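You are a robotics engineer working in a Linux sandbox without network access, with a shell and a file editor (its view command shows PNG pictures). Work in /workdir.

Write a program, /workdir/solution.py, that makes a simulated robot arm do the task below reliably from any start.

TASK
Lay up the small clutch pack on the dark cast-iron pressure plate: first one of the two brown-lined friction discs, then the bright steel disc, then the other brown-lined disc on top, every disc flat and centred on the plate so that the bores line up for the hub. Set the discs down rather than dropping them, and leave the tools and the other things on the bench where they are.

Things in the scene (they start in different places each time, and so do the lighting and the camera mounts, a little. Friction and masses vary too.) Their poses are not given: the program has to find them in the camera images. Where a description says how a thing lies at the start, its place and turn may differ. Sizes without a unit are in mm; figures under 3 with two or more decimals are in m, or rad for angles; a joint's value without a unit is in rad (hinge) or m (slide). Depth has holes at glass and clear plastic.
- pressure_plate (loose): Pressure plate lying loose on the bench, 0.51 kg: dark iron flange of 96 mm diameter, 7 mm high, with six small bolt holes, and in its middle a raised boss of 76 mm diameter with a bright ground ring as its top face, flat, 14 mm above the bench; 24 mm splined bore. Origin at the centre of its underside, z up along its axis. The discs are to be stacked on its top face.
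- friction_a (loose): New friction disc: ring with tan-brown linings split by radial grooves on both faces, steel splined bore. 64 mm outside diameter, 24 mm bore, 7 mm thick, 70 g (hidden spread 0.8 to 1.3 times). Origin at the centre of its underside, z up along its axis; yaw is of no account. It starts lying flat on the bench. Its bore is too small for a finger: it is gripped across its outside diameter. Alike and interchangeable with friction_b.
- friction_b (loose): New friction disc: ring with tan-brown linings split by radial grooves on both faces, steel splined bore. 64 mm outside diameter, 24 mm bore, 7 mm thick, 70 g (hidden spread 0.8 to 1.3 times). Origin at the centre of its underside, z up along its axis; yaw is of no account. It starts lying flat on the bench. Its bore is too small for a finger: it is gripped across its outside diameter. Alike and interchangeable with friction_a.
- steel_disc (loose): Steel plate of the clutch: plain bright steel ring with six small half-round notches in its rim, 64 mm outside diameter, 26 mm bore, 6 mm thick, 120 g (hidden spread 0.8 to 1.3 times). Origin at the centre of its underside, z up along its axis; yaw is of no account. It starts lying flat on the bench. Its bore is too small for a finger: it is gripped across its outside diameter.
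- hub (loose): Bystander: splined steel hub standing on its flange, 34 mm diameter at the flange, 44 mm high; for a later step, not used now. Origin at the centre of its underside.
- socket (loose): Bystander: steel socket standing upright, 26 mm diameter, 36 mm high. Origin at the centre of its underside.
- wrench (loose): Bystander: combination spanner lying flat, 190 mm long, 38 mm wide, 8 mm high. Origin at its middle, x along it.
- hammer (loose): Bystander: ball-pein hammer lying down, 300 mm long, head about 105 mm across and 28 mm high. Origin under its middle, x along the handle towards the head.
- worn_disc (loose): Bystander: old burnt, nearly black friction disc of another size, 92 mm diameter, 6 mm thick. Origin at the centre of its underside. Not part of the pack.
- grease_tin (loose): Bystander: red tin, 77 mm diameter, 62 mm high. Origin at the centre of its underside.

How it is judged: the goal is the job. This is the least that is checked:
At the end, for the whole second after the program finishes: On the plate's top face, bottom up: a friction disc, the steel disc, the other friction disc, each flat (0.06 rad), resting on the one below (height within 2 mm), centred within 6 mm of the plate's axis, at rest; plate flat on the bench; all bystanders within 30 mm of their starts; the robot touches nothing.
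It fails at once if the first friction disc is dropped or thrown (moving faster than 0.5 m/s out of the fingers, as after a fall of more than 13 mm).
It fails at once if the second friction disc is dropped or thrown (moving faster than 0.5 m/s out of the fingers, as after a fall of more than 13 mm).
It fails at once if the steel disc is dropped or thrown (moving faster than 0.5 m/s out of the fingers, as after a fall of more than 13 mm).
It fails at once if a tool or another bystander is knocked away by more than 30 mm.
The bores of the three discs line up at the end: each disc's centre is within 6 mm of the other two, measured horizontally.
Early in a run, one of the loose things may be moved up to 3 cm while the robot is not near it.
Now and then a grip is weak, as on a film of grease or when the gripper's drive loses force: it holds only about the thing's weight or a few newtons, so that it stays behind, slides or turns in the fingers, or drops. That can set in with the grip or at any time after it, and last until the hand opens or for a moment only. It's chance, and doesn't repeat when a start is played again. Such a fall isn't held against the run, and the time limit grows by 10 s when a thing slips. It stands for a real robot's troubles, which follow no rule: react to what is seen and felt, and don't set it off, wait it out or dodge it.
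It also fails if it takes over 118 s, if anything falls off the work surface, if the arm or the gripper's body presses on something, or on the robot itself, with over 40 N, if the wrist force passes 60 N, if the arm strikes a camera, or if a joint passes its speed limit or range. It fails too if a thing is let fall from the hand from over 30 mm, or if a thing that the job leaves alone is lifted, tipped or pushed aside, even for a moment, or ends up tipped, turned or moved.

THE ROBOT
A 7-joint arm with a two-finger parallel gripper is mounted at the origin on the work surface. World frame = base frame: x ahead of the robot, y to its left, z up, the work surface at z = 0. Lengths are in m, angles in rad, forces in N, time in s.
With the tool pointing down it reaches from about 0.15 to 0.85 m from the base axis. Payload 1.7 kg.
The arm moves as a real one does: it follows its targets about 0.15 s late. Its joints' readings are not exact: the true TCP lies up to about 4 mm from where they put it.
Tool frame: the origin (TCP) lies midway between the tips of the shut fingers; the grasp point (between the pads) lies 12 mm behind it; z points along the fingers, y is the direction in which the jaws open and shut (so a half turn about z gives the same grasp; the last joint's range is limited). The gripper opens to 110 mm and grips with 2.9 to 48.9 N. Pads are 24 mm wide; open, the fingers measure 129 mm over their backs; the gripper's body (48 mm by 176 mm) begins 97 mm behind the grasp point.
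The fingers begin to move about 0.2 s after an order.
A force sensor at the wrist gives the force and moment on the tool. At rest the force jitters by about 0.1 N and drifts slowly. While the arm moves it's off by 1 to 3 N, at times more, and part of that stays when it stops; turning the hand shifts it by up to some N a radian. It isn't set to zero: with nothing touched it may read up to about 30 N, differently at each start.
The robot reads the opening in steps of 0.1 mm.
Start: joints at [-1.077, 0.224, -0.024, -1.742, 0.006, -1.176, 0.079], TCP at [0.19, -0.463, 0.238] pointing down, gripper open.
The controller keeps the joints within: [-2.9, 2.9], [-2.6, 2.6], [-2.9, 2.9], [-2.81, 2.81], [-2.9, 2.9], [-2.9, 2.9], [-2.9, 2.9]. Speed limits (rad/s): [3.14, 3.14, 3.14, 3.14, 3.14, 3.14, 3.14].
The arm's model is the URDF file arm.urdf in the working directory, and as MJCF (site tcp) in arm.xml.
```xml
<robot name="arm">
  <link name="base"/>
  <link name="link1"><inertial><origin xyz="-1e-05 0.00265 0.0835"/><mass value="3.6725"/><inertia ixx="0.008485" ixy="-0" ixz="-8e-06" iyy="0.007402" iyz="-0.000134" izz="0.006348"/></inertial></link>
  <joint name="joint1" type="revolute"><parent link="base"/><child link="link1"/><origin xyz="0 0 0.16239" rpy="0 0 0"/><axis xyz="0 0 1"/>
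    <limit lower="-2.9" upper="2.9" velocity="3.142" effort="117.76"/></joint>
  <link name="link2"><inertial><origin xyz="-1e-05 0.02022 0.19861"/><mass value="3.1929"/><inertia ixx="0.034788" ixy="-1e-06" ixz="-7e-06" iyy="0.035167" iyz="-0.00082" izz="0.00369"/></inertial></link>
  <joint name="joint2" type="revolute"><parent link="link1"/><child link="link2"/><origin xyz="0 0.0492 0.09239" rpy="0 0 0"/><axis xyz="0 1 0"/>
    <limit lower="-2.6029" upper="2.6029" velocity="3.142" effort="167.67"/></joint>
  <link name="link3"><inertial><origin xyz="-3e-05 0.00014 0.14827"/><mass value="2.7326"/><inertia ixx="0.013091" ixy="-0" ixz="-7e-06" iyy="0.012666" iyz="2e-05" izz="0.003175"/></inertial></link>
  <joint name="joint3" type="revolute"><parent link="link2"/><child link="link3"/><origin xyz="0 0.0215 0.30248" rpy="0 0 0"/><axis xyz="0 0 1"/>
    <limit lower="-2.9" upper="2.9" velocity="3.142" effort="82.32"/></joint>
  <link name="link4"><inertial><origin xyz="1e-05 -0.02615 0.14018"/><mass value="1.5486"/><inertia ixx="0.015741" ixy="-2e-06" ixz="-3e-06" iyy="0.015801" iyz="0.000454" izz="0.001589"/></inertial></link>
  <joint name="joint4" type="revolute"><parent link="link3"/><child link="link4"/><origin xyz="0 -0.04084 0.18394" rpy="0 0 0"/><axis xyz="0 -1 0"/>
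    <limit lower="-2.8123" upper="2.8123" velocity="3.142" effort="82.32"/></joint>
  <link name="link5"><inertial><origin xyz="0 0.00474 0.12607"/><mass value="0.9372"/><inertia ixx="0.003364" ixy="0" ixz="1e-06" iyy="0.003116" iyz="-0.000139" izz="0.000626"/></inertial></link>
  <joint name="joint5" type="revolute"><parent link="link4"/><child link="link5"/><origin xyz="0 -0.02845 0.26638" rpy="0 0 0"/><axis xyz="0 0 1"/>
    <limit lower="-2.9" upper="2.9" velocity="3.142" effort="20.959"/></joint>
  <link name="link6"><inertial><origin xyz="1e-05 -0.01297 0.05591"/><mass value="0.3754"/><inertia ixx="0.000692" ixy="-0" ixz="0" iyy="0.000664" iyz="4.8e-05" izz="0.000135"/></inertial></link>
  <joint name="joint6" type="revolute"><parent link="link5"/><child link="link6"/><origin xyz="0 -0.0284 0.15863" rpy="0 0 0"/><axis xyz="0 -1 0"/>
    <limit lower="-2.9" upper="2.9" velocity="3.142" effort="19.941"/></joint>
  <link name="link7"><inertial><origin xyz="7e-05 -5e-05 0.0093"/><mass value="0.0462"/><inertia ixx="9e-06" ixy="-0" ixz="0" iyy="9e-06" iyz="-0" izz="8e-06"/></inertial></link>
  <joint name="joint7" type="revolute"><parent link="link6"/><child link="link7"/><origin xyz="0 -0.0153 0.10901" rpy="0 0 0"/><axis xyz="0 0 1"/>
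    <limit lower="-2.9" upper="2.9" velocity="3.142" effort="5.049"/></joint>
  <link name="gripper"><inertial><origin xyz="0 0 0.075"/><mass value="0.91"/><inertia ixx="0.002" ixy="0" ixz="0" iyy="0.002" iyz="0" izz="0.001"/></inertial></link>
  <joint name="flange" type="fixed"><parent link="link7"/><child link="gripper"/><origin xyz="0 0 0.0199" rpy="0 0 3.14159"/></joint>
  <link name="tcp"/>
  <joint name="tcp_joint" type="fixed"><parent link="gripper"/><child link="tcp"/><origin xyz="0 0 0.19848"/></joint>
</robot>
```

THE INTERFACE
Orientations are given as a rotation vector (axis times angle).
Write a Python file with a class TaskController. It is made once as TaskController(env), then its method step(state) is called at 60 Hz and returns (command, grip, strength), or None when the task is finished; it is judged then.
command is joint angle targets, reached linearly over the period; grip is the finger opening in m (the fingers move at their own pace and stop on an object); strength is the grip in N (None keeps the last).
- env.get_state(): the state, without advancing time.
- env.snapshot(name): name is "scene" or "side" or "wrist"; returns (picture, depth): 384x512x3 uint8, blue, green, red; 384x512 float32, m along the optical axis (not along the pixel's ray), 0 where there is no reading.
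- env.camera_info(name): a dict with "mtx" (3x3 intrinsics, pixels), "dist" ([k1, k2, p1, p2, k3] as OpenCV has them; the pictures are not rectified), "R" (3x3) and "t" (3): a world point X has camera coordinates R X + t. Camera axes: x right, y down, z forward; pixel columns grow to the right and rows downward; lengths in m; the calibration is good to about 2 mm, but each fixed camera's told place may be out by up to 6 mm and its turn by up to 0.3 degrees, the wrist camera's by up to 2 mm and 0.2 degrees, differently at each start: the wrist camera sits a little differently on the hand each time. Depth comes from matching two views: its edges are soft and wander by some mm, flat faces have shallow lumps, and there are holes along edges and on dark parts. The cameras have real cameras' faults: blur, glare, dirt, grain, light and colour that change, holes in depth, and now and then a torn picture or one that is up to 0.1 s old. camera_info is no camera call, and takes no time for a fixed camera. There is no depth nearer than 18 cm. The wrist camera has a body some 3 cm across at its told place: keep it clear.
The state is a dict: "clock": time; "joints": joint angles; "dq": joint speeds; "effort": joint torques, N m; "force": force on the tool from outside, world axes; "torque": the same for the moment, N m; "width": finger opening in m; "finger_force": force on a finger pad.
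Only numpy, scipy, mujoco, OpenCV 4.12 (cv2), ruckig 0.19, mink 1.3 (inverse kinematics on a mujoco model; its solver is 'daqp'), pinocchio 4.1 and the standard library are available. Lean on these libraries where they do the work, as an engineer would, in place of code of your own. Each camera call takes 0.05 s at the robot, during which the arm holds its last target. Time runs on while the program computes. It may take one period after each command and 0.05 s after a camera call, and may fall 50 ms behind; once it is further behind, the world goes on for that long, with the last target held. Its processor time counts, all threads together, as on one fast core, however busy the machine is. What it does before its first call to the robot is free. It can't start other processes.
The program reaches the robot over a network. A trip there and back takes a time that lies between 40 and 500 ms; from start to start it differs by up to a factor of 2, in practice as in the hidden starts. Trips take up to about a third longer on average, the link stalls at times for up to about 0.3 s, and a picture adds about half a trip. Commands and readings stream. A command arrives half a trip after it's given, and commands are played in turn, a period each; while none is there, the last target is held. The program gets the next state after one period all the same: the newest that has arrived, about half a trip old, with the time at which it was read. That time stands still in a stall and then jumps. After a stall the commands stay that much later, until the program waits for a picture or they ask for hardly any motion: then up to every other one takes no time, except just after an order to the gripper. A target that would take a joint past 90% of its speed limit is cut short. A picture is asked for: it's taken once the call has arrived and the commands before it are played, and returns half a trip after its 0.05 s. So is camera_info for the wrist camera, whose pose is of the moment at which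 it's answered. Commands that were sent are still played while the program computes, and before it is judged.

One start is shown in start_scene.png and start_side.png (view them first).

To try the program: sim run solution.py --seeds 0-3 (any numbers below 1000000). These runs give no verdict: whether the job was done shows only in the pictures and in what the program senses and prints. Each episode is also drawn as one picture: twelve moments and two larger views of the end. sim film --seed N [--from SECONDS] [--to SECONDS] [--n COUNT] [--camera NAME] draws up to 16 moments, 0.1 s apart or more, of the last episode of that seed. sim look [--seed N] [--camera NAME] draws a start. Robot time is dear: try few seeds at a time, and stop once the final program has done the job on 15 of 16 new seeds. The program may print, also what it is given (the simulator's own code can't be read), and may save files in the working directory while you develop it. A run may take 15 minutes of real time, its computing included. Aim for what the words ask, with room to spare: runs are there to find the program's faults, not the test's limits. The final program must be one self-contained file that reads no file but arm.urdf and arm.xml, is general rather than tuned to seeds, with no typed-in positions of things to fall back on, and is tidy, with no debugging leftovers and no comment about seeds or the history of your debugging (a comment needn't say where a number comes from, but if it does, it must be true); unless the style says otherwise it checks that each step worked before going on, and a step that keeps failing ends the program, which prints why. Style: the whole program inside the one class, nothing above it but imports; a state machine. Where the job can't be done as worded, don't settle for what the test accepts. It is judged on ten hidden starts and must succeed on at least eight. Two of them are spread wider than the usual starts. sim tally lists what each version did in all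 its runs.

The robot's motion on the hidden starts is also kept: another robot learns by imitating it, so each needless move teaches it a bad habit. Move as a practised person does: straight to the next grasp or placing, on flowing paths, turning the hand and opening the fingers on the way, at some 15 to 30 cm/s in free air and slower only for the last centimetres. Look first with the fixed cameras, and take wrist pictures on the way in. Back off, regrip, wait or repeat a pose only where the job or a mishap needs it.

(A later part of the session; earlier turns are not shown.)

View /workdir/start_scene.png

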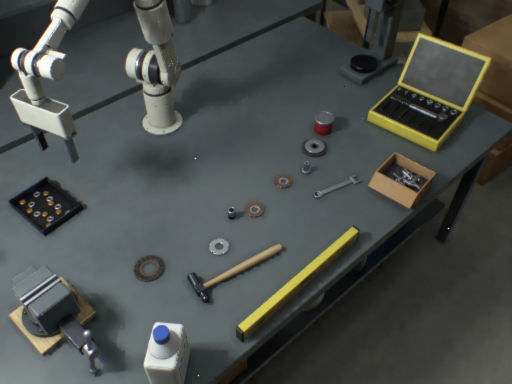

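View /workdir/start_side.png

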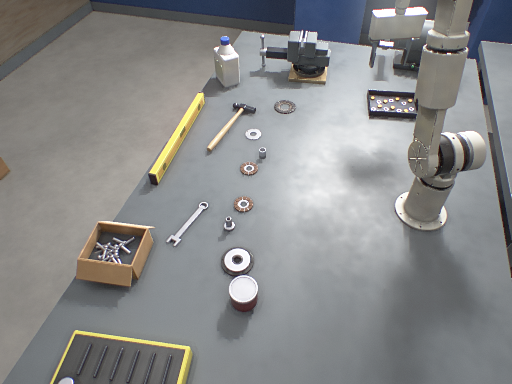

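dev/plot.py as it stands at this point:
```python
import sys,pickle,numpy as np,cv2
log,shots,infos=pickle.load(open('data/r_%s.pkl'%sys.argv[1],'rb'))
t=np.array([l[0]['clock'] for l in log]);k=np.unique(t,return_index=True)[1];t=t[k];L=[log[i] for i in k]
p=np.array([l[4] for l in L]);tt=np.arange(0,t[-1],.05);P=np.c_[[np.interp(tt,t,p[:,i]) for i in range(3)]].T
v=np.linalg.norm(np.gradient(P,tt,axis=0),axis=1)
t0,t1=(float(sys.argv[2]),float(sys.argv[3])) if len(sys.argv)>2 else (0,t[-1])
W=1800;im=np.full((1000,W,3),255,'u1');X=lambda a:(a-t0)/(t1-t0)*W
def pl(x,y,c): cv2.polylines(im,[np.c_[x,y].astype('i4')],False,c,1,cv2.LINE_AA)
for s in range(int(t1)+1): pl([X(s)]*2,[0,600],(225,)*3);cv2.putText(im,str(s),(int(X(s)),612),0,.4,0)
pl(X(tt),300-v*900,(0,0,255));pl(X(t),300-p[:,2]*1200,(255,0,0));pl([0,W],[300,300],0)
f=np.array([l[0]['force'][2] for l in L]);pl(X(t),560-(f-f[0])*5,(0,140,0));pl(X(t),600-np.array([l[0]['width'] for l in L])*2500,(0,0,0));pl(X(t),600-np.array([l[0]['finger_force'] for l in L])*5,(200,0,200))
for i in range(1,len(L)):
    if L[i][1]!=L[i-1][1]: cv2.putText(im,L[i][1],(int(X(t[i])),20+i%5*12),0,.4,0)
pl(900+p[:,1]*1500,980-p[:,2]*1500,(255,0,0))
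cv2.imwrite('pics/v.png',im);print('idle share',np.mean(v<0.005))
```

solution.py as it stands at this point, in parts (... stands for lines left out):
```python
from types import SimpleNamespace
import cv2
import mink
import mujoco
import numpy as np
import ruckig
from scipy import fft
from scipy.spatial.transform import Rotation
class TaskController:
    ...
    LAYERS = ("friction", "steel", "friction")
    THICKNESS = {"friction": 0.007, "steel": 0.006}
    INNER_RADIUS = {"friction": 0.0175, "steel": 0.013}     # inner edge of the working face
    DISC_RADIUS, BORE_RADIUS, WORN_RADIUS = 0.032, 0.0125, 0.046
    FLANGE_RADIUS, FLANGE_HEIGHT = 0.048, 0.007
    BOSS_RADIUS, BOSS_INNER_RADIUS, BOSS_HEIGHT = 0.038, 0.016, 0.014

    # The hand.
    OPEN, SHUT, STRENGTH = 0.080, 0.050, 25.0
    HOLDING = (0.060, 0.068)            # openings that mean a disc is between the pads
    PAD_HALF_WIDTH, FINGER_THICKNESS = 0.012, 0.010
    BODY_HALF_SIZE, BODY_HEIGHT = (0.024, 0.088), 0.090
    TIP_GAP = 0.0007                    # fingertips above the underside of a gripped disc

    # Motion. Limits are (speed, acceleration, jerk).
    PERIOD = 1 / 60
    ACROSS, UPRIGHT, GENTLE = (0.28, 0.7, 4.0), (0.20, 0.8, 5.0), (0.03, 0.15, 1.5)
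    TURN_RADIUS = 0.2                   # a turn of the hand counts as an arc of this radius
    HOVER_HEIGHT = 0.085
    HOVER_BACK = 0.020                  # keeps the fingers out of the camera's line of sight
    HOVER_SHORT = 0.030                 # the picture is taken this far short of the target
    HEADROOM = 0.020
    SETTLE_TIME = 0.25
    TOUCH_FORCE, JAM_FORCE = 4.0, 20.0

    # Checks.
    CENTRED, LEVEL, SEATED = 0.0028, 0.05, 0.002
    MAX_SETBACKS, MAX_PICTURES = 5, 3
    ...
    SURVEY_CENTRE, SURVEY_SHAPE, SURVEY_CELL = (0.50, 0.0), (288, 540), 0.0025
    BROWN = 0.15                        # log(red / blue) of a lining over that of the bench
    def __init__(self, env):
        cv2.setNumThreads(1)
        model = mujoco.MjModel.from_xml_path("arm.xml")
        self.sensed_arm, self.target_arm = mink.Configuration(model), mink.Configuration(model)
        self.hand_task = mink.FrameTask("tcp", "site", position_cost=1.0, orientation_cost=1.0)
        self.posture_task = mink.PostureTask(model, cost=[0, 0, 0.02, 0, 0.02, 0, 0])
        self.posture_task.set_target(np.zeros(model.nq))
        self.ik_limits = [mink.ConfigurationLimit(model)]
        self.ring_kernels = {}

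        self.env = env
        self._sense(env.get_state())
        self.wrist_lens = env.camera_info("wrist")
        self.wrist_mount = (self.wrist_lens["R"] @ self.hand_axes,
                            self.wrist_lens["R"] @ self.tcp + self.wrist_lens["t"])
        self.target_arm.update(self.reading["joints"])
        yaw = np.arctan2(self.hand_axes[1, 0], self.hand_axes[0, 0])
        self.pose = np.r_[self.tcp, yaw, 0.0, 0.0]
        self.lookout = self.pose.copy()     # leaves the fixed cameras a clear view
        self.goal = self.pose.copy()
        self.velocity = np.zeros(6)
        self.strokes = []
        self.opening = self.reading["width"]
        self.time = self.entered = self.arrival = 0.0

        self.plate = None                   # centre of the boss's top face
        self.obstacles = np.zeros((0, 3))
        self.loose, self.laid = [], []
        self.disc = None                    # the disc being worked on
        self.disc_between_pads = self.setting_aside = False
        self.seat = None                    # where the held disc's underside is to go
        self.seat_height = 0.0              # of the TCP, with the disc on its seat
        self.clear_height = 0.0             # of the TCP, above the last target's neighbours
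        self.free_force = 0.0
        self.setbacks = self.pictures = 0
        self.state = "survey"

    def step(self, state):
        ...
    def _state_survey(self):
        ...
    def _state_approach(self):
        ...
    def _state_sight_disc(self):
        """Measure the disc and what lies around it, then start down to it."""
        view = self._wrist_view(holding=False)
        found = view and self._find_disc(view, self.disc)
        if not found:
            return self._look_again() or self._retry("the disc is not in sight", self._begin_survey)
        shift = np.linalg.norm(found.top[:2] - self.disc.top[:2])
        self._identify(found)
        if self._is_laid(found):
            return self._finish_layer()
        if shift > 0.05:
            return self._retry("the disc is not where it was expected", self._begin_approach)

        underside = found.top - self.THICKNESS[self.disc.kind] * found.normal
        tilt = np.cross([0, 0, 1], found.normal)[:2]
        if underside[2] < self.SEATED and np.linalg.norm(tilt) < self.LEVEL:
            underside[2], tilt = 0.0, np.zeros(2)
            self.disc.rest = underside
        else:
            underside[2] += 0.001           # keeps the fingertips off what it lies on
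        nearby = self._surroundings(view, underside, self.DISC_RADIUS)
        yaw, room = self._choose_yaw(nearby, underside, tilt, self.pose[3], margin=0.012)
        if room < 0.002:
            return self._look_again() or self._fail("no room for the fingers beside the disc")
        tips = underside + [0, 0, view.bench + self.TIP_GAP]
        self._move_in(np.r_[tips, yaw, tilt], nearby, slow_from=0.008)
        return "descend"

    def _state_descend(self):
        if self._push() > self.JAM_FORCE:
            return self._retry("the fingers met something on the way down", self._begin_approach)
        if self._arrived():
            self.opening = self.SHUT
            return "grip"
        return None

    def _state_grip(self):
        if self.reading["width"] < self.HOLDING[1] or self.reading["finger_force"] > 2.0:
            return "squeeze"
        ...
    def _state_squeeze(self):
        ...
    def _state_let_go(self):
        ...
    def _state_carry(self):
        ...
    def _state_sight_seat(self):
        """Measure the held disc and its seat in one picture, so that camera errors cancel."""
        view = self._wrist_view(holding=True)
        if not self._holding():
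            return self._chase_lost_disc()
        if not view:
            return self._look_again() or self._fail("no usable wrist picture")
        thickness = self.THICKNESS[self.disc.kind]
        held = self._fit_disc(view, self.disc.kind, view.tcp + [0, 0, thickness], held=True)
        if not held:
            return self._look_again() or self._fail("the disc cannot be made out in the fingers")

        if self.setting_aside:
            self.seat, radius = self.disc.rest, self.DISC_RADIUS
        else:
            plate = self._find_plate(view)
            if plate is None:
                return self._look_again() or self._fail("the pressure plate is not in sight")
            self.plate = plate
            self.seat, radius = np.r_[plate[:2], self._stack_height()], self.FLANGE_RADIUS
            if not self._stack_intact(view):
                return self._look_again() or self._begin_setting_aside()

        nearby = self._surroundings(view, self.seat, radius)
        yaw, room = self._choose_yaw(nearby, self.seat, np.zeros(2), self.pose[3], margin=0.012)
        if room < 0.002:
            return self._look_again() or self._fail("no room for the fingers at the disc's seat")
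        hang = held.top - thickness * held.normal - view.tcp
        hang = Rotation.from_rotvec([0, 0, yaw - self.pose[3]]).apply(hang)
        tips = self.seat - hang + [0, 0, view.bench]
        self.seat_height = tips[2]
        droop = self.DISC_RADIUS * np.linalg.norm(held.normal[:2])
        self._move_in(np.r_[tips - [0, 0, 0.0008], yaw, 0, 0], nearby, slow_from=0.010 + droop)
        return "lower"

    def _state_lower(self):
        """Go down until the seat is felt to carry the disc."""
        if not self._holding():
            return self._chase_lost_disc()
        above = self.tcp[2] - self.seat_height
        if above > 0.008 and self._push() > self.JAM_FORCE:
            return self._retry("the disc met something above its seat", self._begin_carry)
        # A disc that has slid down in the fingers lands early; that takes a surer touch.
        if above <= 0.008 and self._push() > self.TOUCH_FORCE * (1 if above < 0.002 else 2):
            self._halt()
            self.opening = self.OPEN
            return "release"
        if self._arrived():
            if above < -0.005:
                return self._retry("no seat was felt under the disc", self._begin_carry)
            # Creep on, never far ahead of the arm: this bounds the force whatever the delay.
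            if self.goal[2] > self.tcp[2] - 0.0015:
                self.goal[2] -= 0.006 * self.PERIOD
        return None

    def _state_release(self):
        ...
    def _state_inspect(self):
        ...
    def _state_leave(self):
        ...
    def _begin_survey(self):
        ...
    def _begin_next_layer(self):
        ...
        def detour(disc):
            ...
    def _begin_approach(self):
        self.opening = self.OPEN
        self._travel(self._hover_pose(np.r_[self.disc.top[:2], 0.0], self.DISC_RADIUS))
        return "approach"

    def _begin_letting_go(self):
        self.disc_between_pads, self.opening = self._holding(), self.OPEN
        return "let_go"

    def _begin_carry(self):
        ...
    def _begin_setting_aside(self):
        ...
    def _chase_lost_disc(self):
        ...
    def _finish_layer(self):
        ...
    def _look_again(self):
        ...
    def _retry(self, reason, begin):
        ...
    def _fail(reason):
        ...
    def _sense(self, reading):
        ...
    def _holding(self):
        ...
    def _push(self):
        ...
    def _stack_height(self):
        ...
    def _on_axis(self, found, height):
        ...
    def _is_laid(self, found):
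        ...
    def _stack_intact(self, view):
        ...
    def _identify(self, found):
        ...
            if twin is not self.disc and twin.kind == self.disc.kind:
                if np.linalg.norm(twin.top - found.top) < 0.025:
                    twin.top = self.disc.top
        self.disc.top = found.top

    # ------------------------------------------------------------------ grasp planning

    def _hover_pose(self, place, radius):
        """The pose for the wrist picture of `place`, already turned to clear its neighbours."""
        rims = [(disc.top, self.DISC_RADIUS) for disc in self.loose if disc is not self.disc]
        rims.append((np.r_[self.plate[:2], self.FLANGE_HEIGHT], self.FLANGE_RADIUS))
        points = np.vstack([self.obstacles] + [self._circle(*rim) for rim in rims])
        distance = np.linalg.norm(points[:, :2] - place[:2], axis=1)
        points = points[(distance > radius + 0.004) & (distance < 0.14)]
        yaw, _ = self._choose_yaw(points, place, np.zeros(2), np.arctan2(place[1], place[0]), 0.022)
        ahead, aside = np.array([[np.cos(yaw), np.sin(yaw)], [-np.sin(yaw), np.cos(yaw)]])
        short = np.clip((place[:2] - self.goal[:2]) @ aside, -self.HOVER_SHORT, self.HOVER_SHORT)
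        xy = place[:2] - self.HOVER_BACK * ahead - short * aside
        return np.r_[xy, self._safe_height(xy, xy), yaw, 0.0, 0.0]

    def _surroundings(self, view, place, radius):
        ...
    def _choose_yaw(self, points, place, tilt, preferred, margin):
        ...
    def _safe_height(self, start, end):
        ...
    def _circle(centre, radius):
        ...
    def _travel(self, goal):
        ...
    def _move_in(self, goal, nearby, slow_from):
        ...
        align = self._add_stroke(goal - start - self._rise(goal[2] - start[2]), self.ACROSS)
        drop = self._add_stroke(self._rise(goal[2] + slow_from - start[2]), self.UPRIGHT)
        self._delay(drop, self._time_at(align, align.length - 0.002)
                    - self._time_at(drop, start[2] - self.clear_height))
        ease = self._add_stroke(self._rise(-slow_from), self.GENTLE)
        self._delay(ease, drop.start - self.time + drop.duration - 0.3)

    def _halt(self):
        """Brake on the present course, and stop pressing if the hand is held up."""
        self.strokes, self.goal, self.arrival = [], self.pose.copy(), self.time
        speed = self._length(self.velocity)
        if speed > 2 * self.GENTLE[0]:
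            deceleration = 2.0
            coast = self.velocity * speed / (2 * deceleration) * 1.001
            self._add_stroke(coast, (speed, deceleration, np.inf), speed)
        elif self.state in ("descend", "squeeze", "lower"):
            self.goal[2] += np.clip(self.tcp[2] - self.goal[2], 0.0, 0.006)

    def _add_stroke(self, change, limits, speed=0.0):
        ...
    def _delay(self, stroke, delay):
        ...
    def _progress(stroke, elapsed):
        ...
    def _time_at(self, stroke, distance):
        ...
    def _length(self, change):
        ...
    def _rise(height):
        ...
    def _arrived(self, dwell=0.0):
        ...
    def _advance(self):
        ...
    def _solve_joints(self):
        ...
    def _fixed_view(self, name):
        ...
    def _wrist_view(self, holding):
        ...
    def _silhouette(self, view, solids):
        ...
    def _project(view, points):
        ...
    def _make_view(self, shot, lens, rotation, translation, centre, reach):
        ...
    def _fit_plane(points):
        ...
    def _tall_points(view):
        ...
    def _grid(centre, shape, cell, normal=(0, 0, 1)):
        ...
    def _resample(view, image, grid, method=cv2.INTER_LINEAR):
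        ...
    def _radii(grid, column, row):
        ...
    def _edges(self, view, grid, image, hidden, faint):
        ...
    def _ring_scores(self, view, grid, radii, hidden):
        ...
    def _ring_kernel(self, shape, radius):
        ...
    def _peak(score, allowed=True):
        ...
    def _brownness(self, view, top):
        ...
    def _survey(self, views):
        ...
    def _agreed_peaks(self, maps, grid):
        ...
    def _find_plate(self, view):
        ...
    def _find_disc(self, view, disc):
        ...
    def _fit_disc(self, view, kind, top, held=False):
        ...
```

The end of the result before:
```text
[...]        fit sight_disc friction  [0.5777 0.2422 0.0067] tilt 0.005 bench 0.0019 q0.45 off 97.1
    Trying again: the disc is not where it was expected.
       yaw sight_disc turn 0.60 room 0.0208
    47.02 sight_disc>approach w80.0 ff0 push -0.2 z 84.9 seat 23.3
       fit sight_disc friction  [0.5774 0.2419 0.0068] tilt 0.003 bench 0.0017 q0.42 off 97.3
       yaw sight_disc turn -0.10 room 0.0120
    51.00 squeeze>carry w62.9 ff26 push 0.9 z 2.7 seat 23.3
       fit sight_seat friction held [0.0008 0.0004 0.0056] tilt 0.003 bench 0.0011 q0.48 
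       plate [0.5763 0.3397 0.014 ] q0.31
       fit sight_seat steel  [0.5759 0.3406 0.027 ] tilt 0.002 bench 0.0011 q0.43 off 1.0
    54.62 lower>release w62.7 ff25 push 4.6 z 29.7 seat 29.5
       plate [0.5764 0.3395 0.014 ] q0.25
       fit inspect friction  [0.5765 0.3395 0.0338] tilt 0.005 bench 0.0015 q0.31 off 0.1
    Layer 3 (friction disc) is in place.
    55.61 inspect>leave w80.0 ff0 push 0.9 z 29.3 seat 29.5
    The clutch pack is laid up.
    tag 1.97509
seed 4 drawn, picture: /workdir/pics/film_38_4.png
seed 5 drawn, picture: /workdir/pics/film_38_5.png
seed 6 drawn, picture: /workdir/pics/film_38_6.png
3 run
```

```bash
cd /workdir; sim film --seed 4 --from 12.8 --to 15.0 --n 8 --camera wrist; sim film --seed 4 --from 34.4 --to 36.0 --n 12 --camera wrist; python3 - <<'E'
import pickle,numpy as np
np.set_printoptions(precision=1,suppress=True)
log,_,_=pickle.load(open('data/r_1.98343.pkl','rb'))
for l in log[::3]:
    s=l[0]
    if 13<s['clock']<14.6: print('%.2f %s z%.1f cmd%.1f w%.1f ff%.1f'%(s['clock'],l[1],l[4][2]*1e3,l[2][2]*1e3,s['width']*1e3,s['finger_force']),s['force'])
E
```

```text
picture: /workdir/pics/part_0_4.png
picture: /workdir/pics/part_1_4.png
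13.01 lower z18.9 cmd13.2 w63.2 ff25.0 [-16.7  -1.9  -6. ]
13.06 lower z17.5 cmd13.2 w63.2 ff25.0 [-17.4  -2.   -6.4]
13.11 lower z16.3 cmd13.2 w63.2 ff25.0 [-16.9  -1.8  -6.6]
13.16 lower z15.3 cmd13.2 w63.2 ff25.0 [-16.7  -2.   -6.6]
13.21 lower z14.5 cmd13.0 w63.2 ff25.0 [-16.7  -1.6  -6.3]
13.26 lower z14.0 cmd12.7 w63.2 ff25.0 [-16.9  -1.7  -6.3]
13.31 release z13.8 cmd13.8 w63.2 ff25.7 [-17.7  -1.4  -0.6]
13.36 release z13.9 cmd13.8 w63.2 ff25.8 [-17.6  -1.7  -1.2]
13.41 release z13.8 cmd13.8 w63.2 ff25.8 [-17.8  -1.5  -0.5]
13.46 release z13.8 cmd13.8 w63.2 ff25.8 [-18.2  -1.4  -0.6]
13.51 release z13.9 cmd13.8 w63.2 ff25.9 [-18.3  -1.4   0.1]
13.55 release z13.8 cmd13.8 w63.2 ff26.2 [-18.8  -1.2   2.8]
13.61 inspect z13.8 cmd13.8 w63.2 ff26.7 [-19.3  -1.    5.2]
14.10 approach z13.8 cmd14.0 w79.9 ff2.6 [-17.1  -4.4  -0.3]
14.15 approach z13.8 cmd14.7 w79.9 ff2.6 [-17.   -4.7  -0.2]
14.20 approach z13.8 cmd16.7 w79.9 ff2.5 [-17.1  -5.   -0.2]
14.25 approach z13.8 cmd20.5 w79.9 ff2.5 [-16.9  -4.8  -0.3]
14.30 approach z13.8 cmd26.3 w79.9 ff2.5 [-17.   -4.8  -0.3]
14.35 approach z13.8 cmd33.8 w79.9 ff2.5 [-16.9  -4.8  -0.2]
14.40 approach z13.8 cmd42.4 w79.9 ff2.5 [-17.   -4.8  -0.4]
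14.44 approach z13.8 cmd51.5 w79.9 ff2.5 [-16.9  -4.8  -0.3]
14.50 approach z13.9 cmd60.4 w79.9 ff2.0 [-17.1  -4.6  -1.2]
14.55 approach z14.2 cmd68.6 w80.0 ff0.0 [-16.5  -1.7  -5.6]
14.59 approach z15.2 cmd75.4 w80.0 ff0.0 [-17.1  -2.1  -5.9]
```

View /workdir/pics/part_1_4.png

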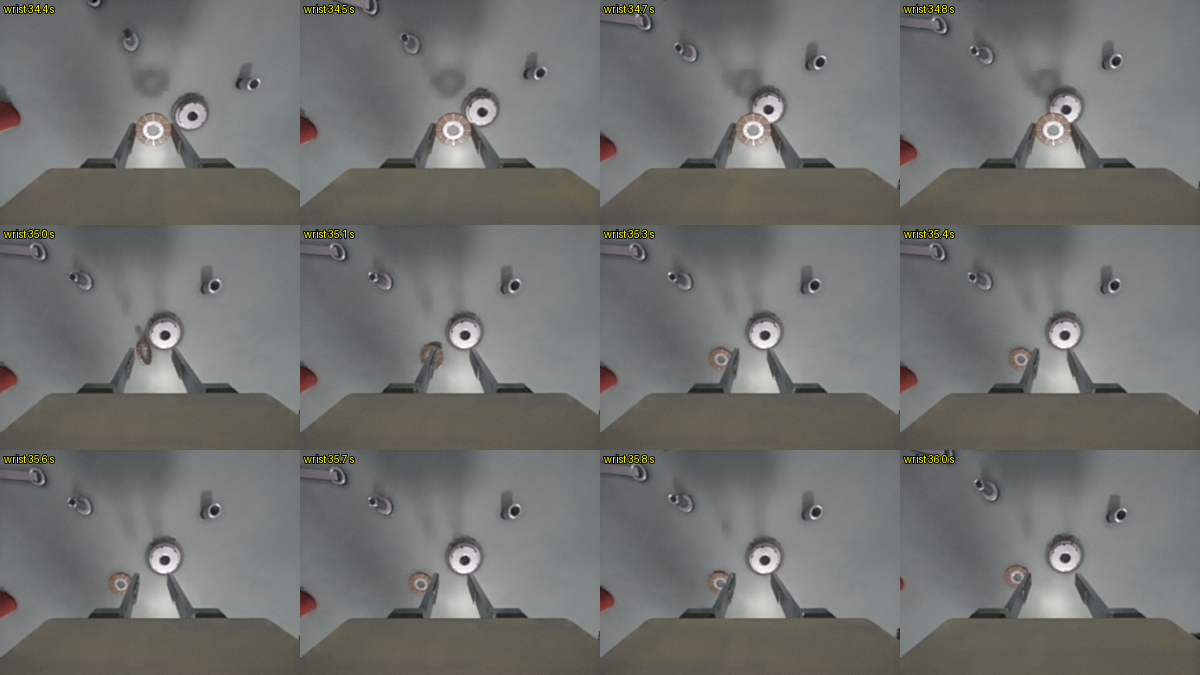

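```bash
cd /workdir; python3 - <<'E'
s=open('solution.py').read()
def rep(a,b,n=1):
    global s
    assert s.count(a)==n,(a,s.count(a)); s=s.replace(a,b)
rep("TIP_GAP = 0.0007 ","TIP_GAP = 0.0015 ")
rep("HOVER_HEIGHT = 0.085","HOVER_HEIGHT = 0.072")
rep('''    HOVER_SHORT = 0.030                 # the picture is taken this far short of the target
''','''    HOVER_SHORT = 0.030                 # a disc is sighted this far short of it, on the way in
''')
rep("HOVER_BACK = 0.020 ","HOVER_BACK = 0.018 ")
rep("    def _hover_pose(self, place, radius):","    def _hover_pose(self, place, radius, short=0.0):")
rep("@ aside, -self.HOVER_SHORT, self.HOVER_SHORT)","@ aside, -short, short)")
rep('''        self._travel(self._hover_pose(np.r_[self.disc.top[:2], 0.0], self.DISC_RADIUS))
''','''        place = np.r_[self.disc.top[:2], 0.0]
        self._travel(self._hover_pose(place, self.DISC_RADIUS, self.HOVER_SHORT))
''')
rep('''        if underside[2] < self.SEATED and np.linalg.norm(tilt) < self.LEVEL:
            underside[2], tilt = 0.0, np.zeros(2)
            self.disc.rest = underside
        else:
            underside[2] += 0.001           # keeps the fingertips off what it lies on
''','''        on_bench = underside[2] < self.SEATED and np.linalg.norm(tilt) < self.LEVEL
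        if on_bench:
            underside[2], tilt = 0.0, np.zeros(2)
            self.disc.rest = underside
''')
rep('''        tips = underside + [0, 0, view.bench + self.TIP_GAP]
        self._move_in(np.r_[tips, yaw, tilt], nearby, slow_from=0.008)
        return "descend"
''','''        if on_bench and self.height_error is None:
            self.touch_height = view.bench
            self._move_in(np.r_[underside[:2], view.bench - 0.0006, yaw, tilt], nearby, 0.008)
            return "feel_bench"
        tips = underside + [0, 0, view.bench + (self.height_error or 0.0) + self.TIP_GAP]
        self._move_in(np.r_[tips, yaw, tilt], nearby, 0.008)
        return "descend"

    def _state_feel_bench(self):
        """Touch the bench beside the first disc: the discs are too thin for the camera's error."""
        above = self.tcp[2] - self.touch_height
        if above < 0.003 and self._push() > self.TOUCH_FORCE:
            self.height_error = above
            self._halt()
            self._add_stroke(self._rise(self.tcp[2] + self.TIP_GAP - self.goal[2]), self.UPRIGHT)
            return "descend"
        if self._push() > self.JAM_FORCE:
            return self._retry("the fingers met something on the way down", self._begin_approach)
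        if above < -0.005:
            return self._retry("the bench was not felt", self._begin_approach)
        self._creep()
        return None
''')
rep('''        if self._push() > self.JAM_FORCE:
            return self._retry("the fingers met something on the way down", self._begin_approach)
        if self._arrived():
''','''        if self._push() > self.JAM_FORCE and self.tcp[2] > self.goal[2]:
            return self._retry("the fingers met something on the way down", self._begin_approach)
        if self._arrived():
''')
rep('''        if self._arrived():
            if above < -0.005:
                return self._retry("no seat was felt under the disc", self._begin_carry)
            # Creep on, never far ahead of the arm: this bounds the force whatever the delay.
            if self.goal[2] > self.tcp[2] - 0.0015:
                self.goal[2] -= 0.006 * self.PERIOD
        return None
''','''        if above < -0.005:
            return self._retry("no seat was felt under the disc", self._begin_carry)
        self._creep()
        return None
''')
rep('''    def _halt(self):''','''    def _creep(self):
        """Go on down, never far ahead of the arm: this bounds the force whatever the delay."""
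        if self._arrived() and self.goal[2] > self.tcp[2] - 0.002:
            self.goal[2] -= 0.008 * self.PERIOD

    def _halt(self):''')
rep('''        elif self.state in ("descend", "squeeze", "lower"):
            self.goal[2] += np.clip(self.tcp[2] - self.goal[2], 0.0, 0.006)
''','''        elif self.state in ("feel_bench", "descend", "lower"):
            self.goal[2] += np.clip(self.tcp[2] + 0.0004 - self.goal[2], 0.0, 0.006)
''')
rep("nearby, slow_from=0.010 + droop)","nearby, 0.010 + droop)")
s=s.replace('seat_height','touch_height')
rep("self.touch_height = 0.0              # of the TCP, with the disc on its seat","self.height_error = None            # the bench's height as felt, less its height as seen\n        self.touch_height = 0.0             # of the TCP, at the touch that is expected next")
rep('''        self.disc_between_pads, self.opening = self._holding(), self.OPEN
''','''        self.disc_between_pads, self.opening = self._holding(), self.OPEN
        if not self.disc_between_pads:
            self.height_error = None
''')
open('solution.py','w').write(s)
E
sed -i 's/seat_height/touch_height/; s/in(.carry.,/in("descend","carry",/' dev/mk.py
python3 dev/mk.py; sim run dev/run.py --seeds 4,6,7,8 | grep -v "fit\|plate \[" ; cat > dev/seq.py <<'E'
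import pickle,numpy as np,sys
np.set_printoptions(precision=1,suppress=True)
log,_,_=pickle.load(open('data/r_%s.pkl'%sys.argv[1],'rb'))
for l in log[::4]:
    s=l[0]
    if float(sys.argv[2])<s['clock']<float(sys.argv[3]): print('%.2f %s z%.1f cmd%.1f w%.1f ff%.1f'%(s['clock'],l[1],l[4][2]*1e3,l[2][2]*1e3,s['width']*1e3,s['finger_force']),s['force'])
E
python3 dev/seq.py 1.98343 4.3 6.6;  python3 dev/seq.py 1.97509 5.2 7.9
```

```text
seed 4: ran (28.06 s, 0.07 s of it while the program computed)
  peaks (forces smoothed over 0.04 s; joint_speed as a share of its limit): {'wrist_N': 15.58, 'joint_speed': 0.16}
  printed:
    0.12 survey>approach w110.3 ff0 push -5.6 z 237.9 seat 0.0
    5.08 feel_bench>descend w80.0 ff6 push 9.5 z -0.2 seat -1.7
    Trying again: the grip did not take.
    5.81 squeeze>let_go w73.5 ff0 push -0.3 z 0.9 seat -1.7
    6.46 let_go>approach w78.8 ff0 push -0.3 z 1.3 seat -1.7
    9.24 feel_bench>descend w80.0 ff6 push 12.6 z -0.2 seat -1.4
    Trying again: the grip did not take.
    9.97 squeeze>let_go w73.5 ff0 push 0.6 z 0.8 seat -1.4
    10.62 let_go>approach w78.8 ff0 push 0.5 z 1.2 seat -1.4
    13.38 feel_bench>descend w80.0 ff6 push 11.4 z -0.2 seat -1.4
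    Trying again: the grip did not take.
    14.10 squeeze>let_go w75.6 ff0 push 0.3 z 0.8 seat -1.4
    14.73 let_go>approach w78.6 ff0 push 0.2 z 1.2 seat -1.4
    17.51 feel_bench>descend w80.0 ff5 push 10.8 z -0.2 seat -1.4
    Trying again: the grip did not take.
    18.23 squeeze>let_go w76.5 ff0 push 0.1 z 0.8 seat -1.4
    18.86 let_go>approach w78.3 ff0 push 0.2 z 1.2 seat -1.4
    21.63 feel_bench>descend w80.0 ff6 push 12.0 z -0.2 seat -1.4
    Trying again: the grip did not take.
    22.37 squeeze>let_go w72.4 ff0 push 0.3 z 0.8 seat -1.4
    23.00 let_go>approach w78.6 ff0 push 0.2 z 1.3 seat -1.4
    25.77 feel_bench>descend w80.0 ff6 push 10.8 z -0.2 seat -1.4
    Giving up: the grip did not take, after too many setbacks.
    tag 1.98343
seed 6: ran (33.02 s, 0.16 s of it while the program computed)
  peaks (forces smoothed over 0.04 s; joint_speed as a share of its limit): {'wrist_N': 13.91, 'joint_speed': 0.16}
  printed:
    0.20 survey>approach w110.3 ff0 push 2.2 z 237.9 seat 0.0
    6.81 feel_bench>descend w80.0 ff2 push 4.4 z -0.2 seat 1.5
    Trying again: the grip did not take.
    7.55 squeeze>let_go w80.0 ff1 push 0.9 z -0.1 seat 1.5
    7.56 let_go>approach w80.0 ff0 push 0.7 z -0.1 seat 1.5
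    11.68 feel_bench>descend w80.0 ff2 push 4.5 z -0.2 seat 2.0
    Trying again: the grip did not take.
    12.41 squeeze>let_go w80.0 ff1 push 1.9 z -0.2 seat 2.0
    12.43 let_go>approach w80.0 ff0 push 1.5 z -0.2 seat 2.0
    16.49 feel_bench>descend w80.0 ff2 push 4.6 z -0.2 seat 1.8
    Trying again: the grip did not take.
    17.21 squeeze>let_go w80.0 ff1 push 2.0 z -0.2 seat 1.8
    17.23 let_go>approach w80.0 ff1 push 1.4 z -0.1 seat 1.8
    21.05 feel_bench>descend w80.0 ff2 push 4.5 z -0.2 seat 1.6
    Trying again: the grip did not take.
    21.78 squeeze>let_go w80.0 ff1 push 1.7 z -0.2 seat 1.6
    21.80 let_go>approach w80.0 ff1 push 1.2 z -0.2 seat 1.6
    25.91 feel_bench>descend w80.0 ff2 push 4.3 z -0.2 seat 2.0
    Trying again: the grip did not take.
    26.64 squeeze>let_go w80.0 ff1 push 1.0 z -0.2 seat 2.0
    26.66 let_go>approach w80.0 ff0 push 0.6 z -0.2 seat 2.0
    30.58 feel_bench>descend w80.0 ff2 push 4.0 z -0.2 seat 1.8
    Giving up: the grip did not take, after too many setbacks.
    tag 1.97509
seed 7: ran (32.07 s, 0.25 s of it while the program computed)
  peaks (forces smoothed over 0.04 s; joint_speed as a share of its limit): {'wrist_N': 16.93, 'joint_speed': 0.17}
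  printed:
    0.20 survey>approach w110.3 ff0 push 1.7 z 237.9 seat 0.0
    6.70 feel_bench>descend w80.0 ff3 push 6.1 z -0.2 seat 0.7
    Trying again: the grip did not take.
    7.44 squeeze>let_go w80.0 ff0 push 0.3 z 0.0 seat 0.7
    7.46 let_go>approach w80.0 ff0 push 0.2 z 0.1 seat 0.7
    11.25 feel_bench>descend w80.0 ff2 push 4.3 z -0.2 seat 0.9
    Trying again: the grip did not take.
    11.93 squeeze>let_go w80.0 ff8 push 15.3 z -0.3 seat 0.9
    11.93 let_go>approach w80.0 ff8 push 15.3 z -0.3 seat 0.9
    15.88 feel_bench>descend w80.0 ff3 push 6.5 z -0.2 seat 0.6
    Trying again: the grip did not take.
    16.60 squeeze>let_go w80.0 ff0 push 0.1 z 0.0 seat 0.6
    16.62 let_go>approach w80.0 ff0 push 0.0 z 0.1 seat 0.6
    20.44 feel_bench>descend w80.0 ff3 push 6.2 z -0.3 seat 0.9
    Trying again: the grip did not take.
    21.17 squeeze>let_go w80.0 ff0 push -0.0 z -0.1 seat 0.9
    21.18 let_go>approach w80.0 ff0 push 0.1 z -0.0 seat 0.9
    25.02 feel_bench>descend w80.0 ff3 push 6.7 z -0.2 seat 0.8
    Trying again: the grip did not take.
    25.75 squeeze>let_go w80.0 ff0 push 0.2 z 0.0 seat 0.8
    25.77 let_go>approach w80.0 ff0 push 0.4 z 0.1 seat 0.8
    29.62 feel_bench>descend w80.0 ff3 push 6.4 z -0.2 seat 0.8
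    Giving up: the grip did not take, after too many setbacks.
    tag 1.94057
seed 8: ran (30.02 s, 0.07 s of it while the program computed)
  peaks (forces smoothed over 0.04 s; joint_speed as a share of its limit): {'wrist_N': 11.94, 'joint_speed': 0.29}
  printed:
       yaw survey turn 0.30 room 0.0210
    0.17 survey>approach w110.3 ff0 push 13.3 z 237.9 seat 0.0
       yaw sight_disc turn 0.00 room 0.0113
    6.34 feel_bench>descend w80.0 ff2 push 4.4 z -0.2 seat 0.5
    Trying again: the grip did not take.
    7.08 squeeze>let_go w79.4 ff0 push 0.2 z 0.0 seat 0.5
       yaw let_go turn 0.70 room 0.0207
    7.08 let_go>approach w78.8 ff0 push 0.1 z 0.0 seat 0.5
    10.89 feel_bench>descend w80.0 ff2 push 4.1 z -0.2 seat 0.1
    Trying again: the grip did not take.
    11.61 squeeze>let_go w80.0 ff0 push -0.0 z -0.1 seat 0.1
       yaw let_go turn 0.70 room 0.0216
    11.62 let_go>approach w79.8 ff0 push -0.2 z -0.0 seat 0.1
    15.08 feel_bench>descend w80.0 ff3 push 5.4 z -0.2 seat 0.4
    Trying again: the grip did not take.
    15.80 squeeze>let_go w80.0 ff0 push 0.3 z -0.1 seat 0.4
       yaw let_go turn 0.70 room 0.0217
    15.82 let_go>approach w79.4 ff0 push 0.4 z 0.0 seat 0.4
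    19.27 feel_bench>descend w80.0 ff2 push 4.0 z -0.2 seat 0.4
    Trying again: the grip did not take.
    20.00 squeeze>let_go w79.8 ff0 push 0.0 z -0.0 seat 0.4
       yaw let_go turn 0.70 room 0.0220
    20.02 let_go>approach w78.8 ff0 push -0.1 z 0.0 seat 0.4
    23.46 feel_bench>descend w80.0 ff2 push 4.2 z -0.2 seat 0.4
    Trying again: the grip did not take.
    24.19 squeeze>let_go w79.4 ff0 push 0.4 z 0.0 seat 0.4
       yaw let_go turn 0.70 room 0.0220
    24.21 let_go>approach w78.1 ff0 push 0.3 z 0.1 seat 0.4
    27.67 feel_bench>descend w80.0 ff2 push 4.6 z -0.2 seat 0.4
    Giving up: the grip did not take, after too many setbacks.
    tag 1.96113
seed 4 drawn, picture: /workdir/pics/film_42_4.png
seed 6 drawn, picture: /workdir/pics/film_42_6.png
seed 7 drawn, picture: /workdir/pics/film_42_7.png
seed 8 drawn, picture: /workdir/pics/film_42_8.png
4 run
4.36 feel_bench z61.0 cmd1.4 w80.0 ff0.0 [-17.7  -2.1  -5.6]
4.42 feel_bench z59.3 cmd-0.3 w80.0 ff0.0 [-17.9  -2.4  -4.5]
4.49 feel_bench z53.5 cmd-1.6 w80.0 ff0.0 [-17.9  -2.1  -5.4]
4.55 feel_bench z45.3 cmd-2.2 w80.0 ff0.0 [-17.5  -1.3  -6.1]
4.62 feel_bench z34.2 cmd-2.3 w80.0 ff0.0 [-17.   -1.5  -6.1]
4.69 feel_bench z22.2 cmd-2.3 w80.0 ff0.0 [-16.6  -2.2  -6. ]
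4.76 feel_bench z13.7 cmd-2.3 w80.0 ff0.0 [-17.   -2.4  -5.7]
4.82 feel_bench z8.6 cmd-2.3 w80.0 ff0.0 [-17.1  -2.1  -5.4]
4.88 feel_bench z5.0 cmd-2.3 w80.0 ff0.0 [-17.3  -1.7  -5.7]
4.96 feel_bench z2.4 cmd-2.3 w80.0 ff0.0 [-17.8  -1.9  -5.7]
5.02 feel_bench z0.9 cmd-2.3 w80.0 ff0.0 [-17.4  -1.8  -5.9]
5.09 descend z-0.2 cmd0.2 w80.0 ff6.0 [-19.6  -0.4   6.3]
5.16 descend z-0.3 cmd0.8 w80.0 ff7.1 [-19.9  -0.3   8.5]
5.22 descend z-0.2 cmd1.3 w80.0 ff7.4 [-20.3   0.2   9.1]
5.29 squeeze z-0.3 cmd1.3 w80.0 ff7.5 [-20.7   0.3   9.5]
5.36 squeeze z-0.2 cmd1.3 w80.0 ff7.6 [-20.8   0.5   9.5]
5.42 squeeze z-0.2 cmd1.3 w80.0 ff4.3 [-20.2  -0.2   2.8]
5.49 squeeze z-0.1 cmd1.3 w80.0 ff0.4 [-18.1  -1.4  -4.9]
5.56 squeeze z0.1 cmd1.3 w80.0 ff0.0 [-17.4  -1.6  -5.8]
5.62 squeeze z0.4 cmd1.3 w80.0 ff0.0 [-17.5  -1.7  -5.7]
5.69 squeeze z0.6 cmd1.3 w80.0 ff0.0 [-17.4  -1.9  -5.8]
5.76 squeeze z0.8 cmd1.3 w78.8 ff0.0 [-17.5  -1.6  -5.7]
5.83 let_go z0.9 cmd1.3 w71.3 ff0.0 [-17.5  -1.8  -5.7]
5.89 let_go z1.0 cmd1.3 w63.0 ff25.1 [-17.6  -1.8  -6.8]
5.96 let_go z1.0 cmd1.3 w63.0 ff25.0 [-17.6  -1.6  -6.3]
6.03 let_go z1.1 cmd1.3 w63.0 ff25.0 [-17.6  -1.8  -6.4]
6.09 let_go z1.1 cmd1.3 w63.0 ff25.0 [-17.5  -1.7  -6.5]
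6.16 let_go z1.2 cmd1.3 w63.0 ff25.0 [-17.6  -1.8  -6.7]
6.22 let_go z1.2 cmd1.3 w63.0 ff25.0 [-17.4  -1.7  -6.3]
6.28 let_go z1.3 cmd1.3 w63.3 ff11.6 [-17.8  -2.   -6.4]
6.36 let_go z1.3 cmd1.3 w70.6 ff0.0 [-17.7  -2.   -5.7]
6.42 let_go z1.4 cmd1.3 w77.6 ff0.0 [-17.7  -2.   -5.8]
6.49 approach z1.3 cmd1.4 w79.4 ff0.0 [-17.4  -1.9  -5.6]
6.56 approach z1.4 cmd2.6 w79.8 ff0.0 [-17.6  -1.9  -5.6]
5.27 feel_bench z71.6 cmd10.4 w80.0 ff0.0 [-10.4  20.7   2.3]
5.33 feel_bench z69.9 cmd7.0 w80.0 ff0.0 [-10.6  21.2   2.4]
5.40 feel_bench z65.9 cmd4.8 w80.0 ff0.0 [-9.5 20.6  2.9]
5.46 feel_bench z60.2 cmd3.0 w80.0 ff0.0 [-9.6 20.7  3.5]
5.53 feel_bench z51.1 cmd1.7 w80.0 ff0.0 [-9.4 21.4  3.9]
5.60 feel_bench z39.0 cmd1.0 w80.0 ff0.0 [-9.6 21.2  3. ]
5.67 feel_bench z28.1 cmd0.9 w80.0 ff0.0 [-9.3 21.5  3.1]
5.72 feel_bench z19.9 cmd0.9 w80.0 ff0.0 [-9.6 22.   2.5]
5.78 feel_bench z13.7 cmd0.9 w80.0 ff0.0 [-10.6  21.2   2.1]
5.87 feel_bench z8.4 cmd0.9 w80.0 ff0.0 [-9.6 21.4  1.9]
5.93 feel_bench z6.2 cmd0.9 w80.0 ff0.0 [-9.7 21.3  2.6]
5.99 feel_bench z4.8 cmd0.9 w80.0 ff0.0 [-9.8 21.7  2.3]
6.06 feel_bench z3.3 cmd0.9 w80.0 ff0.0 [-9.9 21.5  2.4]
6.13 feel_bench z2.2 cmd0.5 w80.0 ff0.0 [-9.8 21.4  2.6]
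6.18 feel_bench z1.8 cmd-0.1 w80.0 ff0.0 [-9.9 21.3  2.5]
6.27 feel_bench z1.5 cmd-0.6 w80.0 ff0.0 [-9.8 21.4  2.7]
6.33 feel_bench z1.4 cmd-0.7 w80.0 ff0.0 [-9.7 21.4  2.5]
6.40 feel_bench z1.3 cmd-0.7 w80.0 ff0.0 [-9.9 21.4  2.5]
6.47 feel_bench z1.2 cmd-0.9 w80.0 ff0.0 [-9.7 21.2  2.4]
6.53 feel_bench z1.1 cmd-1.0 w80.0 ff0.0 [-9.9 21.2  2.4]
6.60 feel_bench z1.0 cmd-1.1 w80.0 ff0.0 [-9.8 21.3  2.4]
6.67 feel_bench z0.6 cmd-1.4 w80.0 ff0.0 [-9.7 21.3  2.4]
6.73 feel_bench z0.2 cmd-1.9 w80.0 ff0.0 [-9.6 21.4  2.4]
6.80 feel_bench z-0.1 cmd-2.2 w80.0 ff1.7 [-10.6  21.3   5.9]
6.87 descend z-0.2 cmd0.5 w80.0 ff2.1 [-10.6  21.4   6.5]
6.92 descend z-0.2 cmd1.2 w80.0 ff2.3 [-11.   21.5   7.2]
7.00 descend z-0.2 cmd1.3 w80.0 ff2.6 [-11.6  21.7   7.6]
7.06 squeeze z-0.2 cmd1.3 w80.0 ff3.3 [-11.6  21.8   9.1]
7.13 squeeze z-0.2 cmd1.3 w80.0 ff3.9 [-12.1  22.   10.1]
7.20 squeeze z-0.2 cmd1.3 w80.0 ff5.0 [-12.7  22.3  12.3]
7.25 squeeze z-0.3 cmd1.3 w80.0 ff5.7 [-13.   22.6  13.8]
7.33 squeeze z-0.3 cmd1.3 w80.0 ff4.9 [-12.7  22.4  12.2]
7.40 squeeze z-0.2 cmd1.3 w80.0 ff2.5 [-11.2  21.5   7.5]
7.47 squeeze z-0.1 cmd1.3 w80.0 ff1.6 [-10.1  20.9   5.6]
7.53 squeeze z-0.1 cmd1.3 w80.0 ff0.8 [-9.6 20.   3.9]
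7.59 approach z-0.1 cmd1.4 w80.0 ff0.2 [-9.7 20.6  3. ]
7.66 approach z-0.1 cmd2.6 w75.6 ff0.0 [-9.7 21.4  2.7]
7.73 approach z0.1 cmd6.4 w65.2 ff0.0 [-9.5 21.3  2.7]
7.80 approach z0.3 cmd13.7 w63.0 ff25.0 [-9.8 21.2  2. ]
7.86 approach z0.5 cmd24.0 w63.0 ff25.0 [-9.6 21.5  1.7]
```

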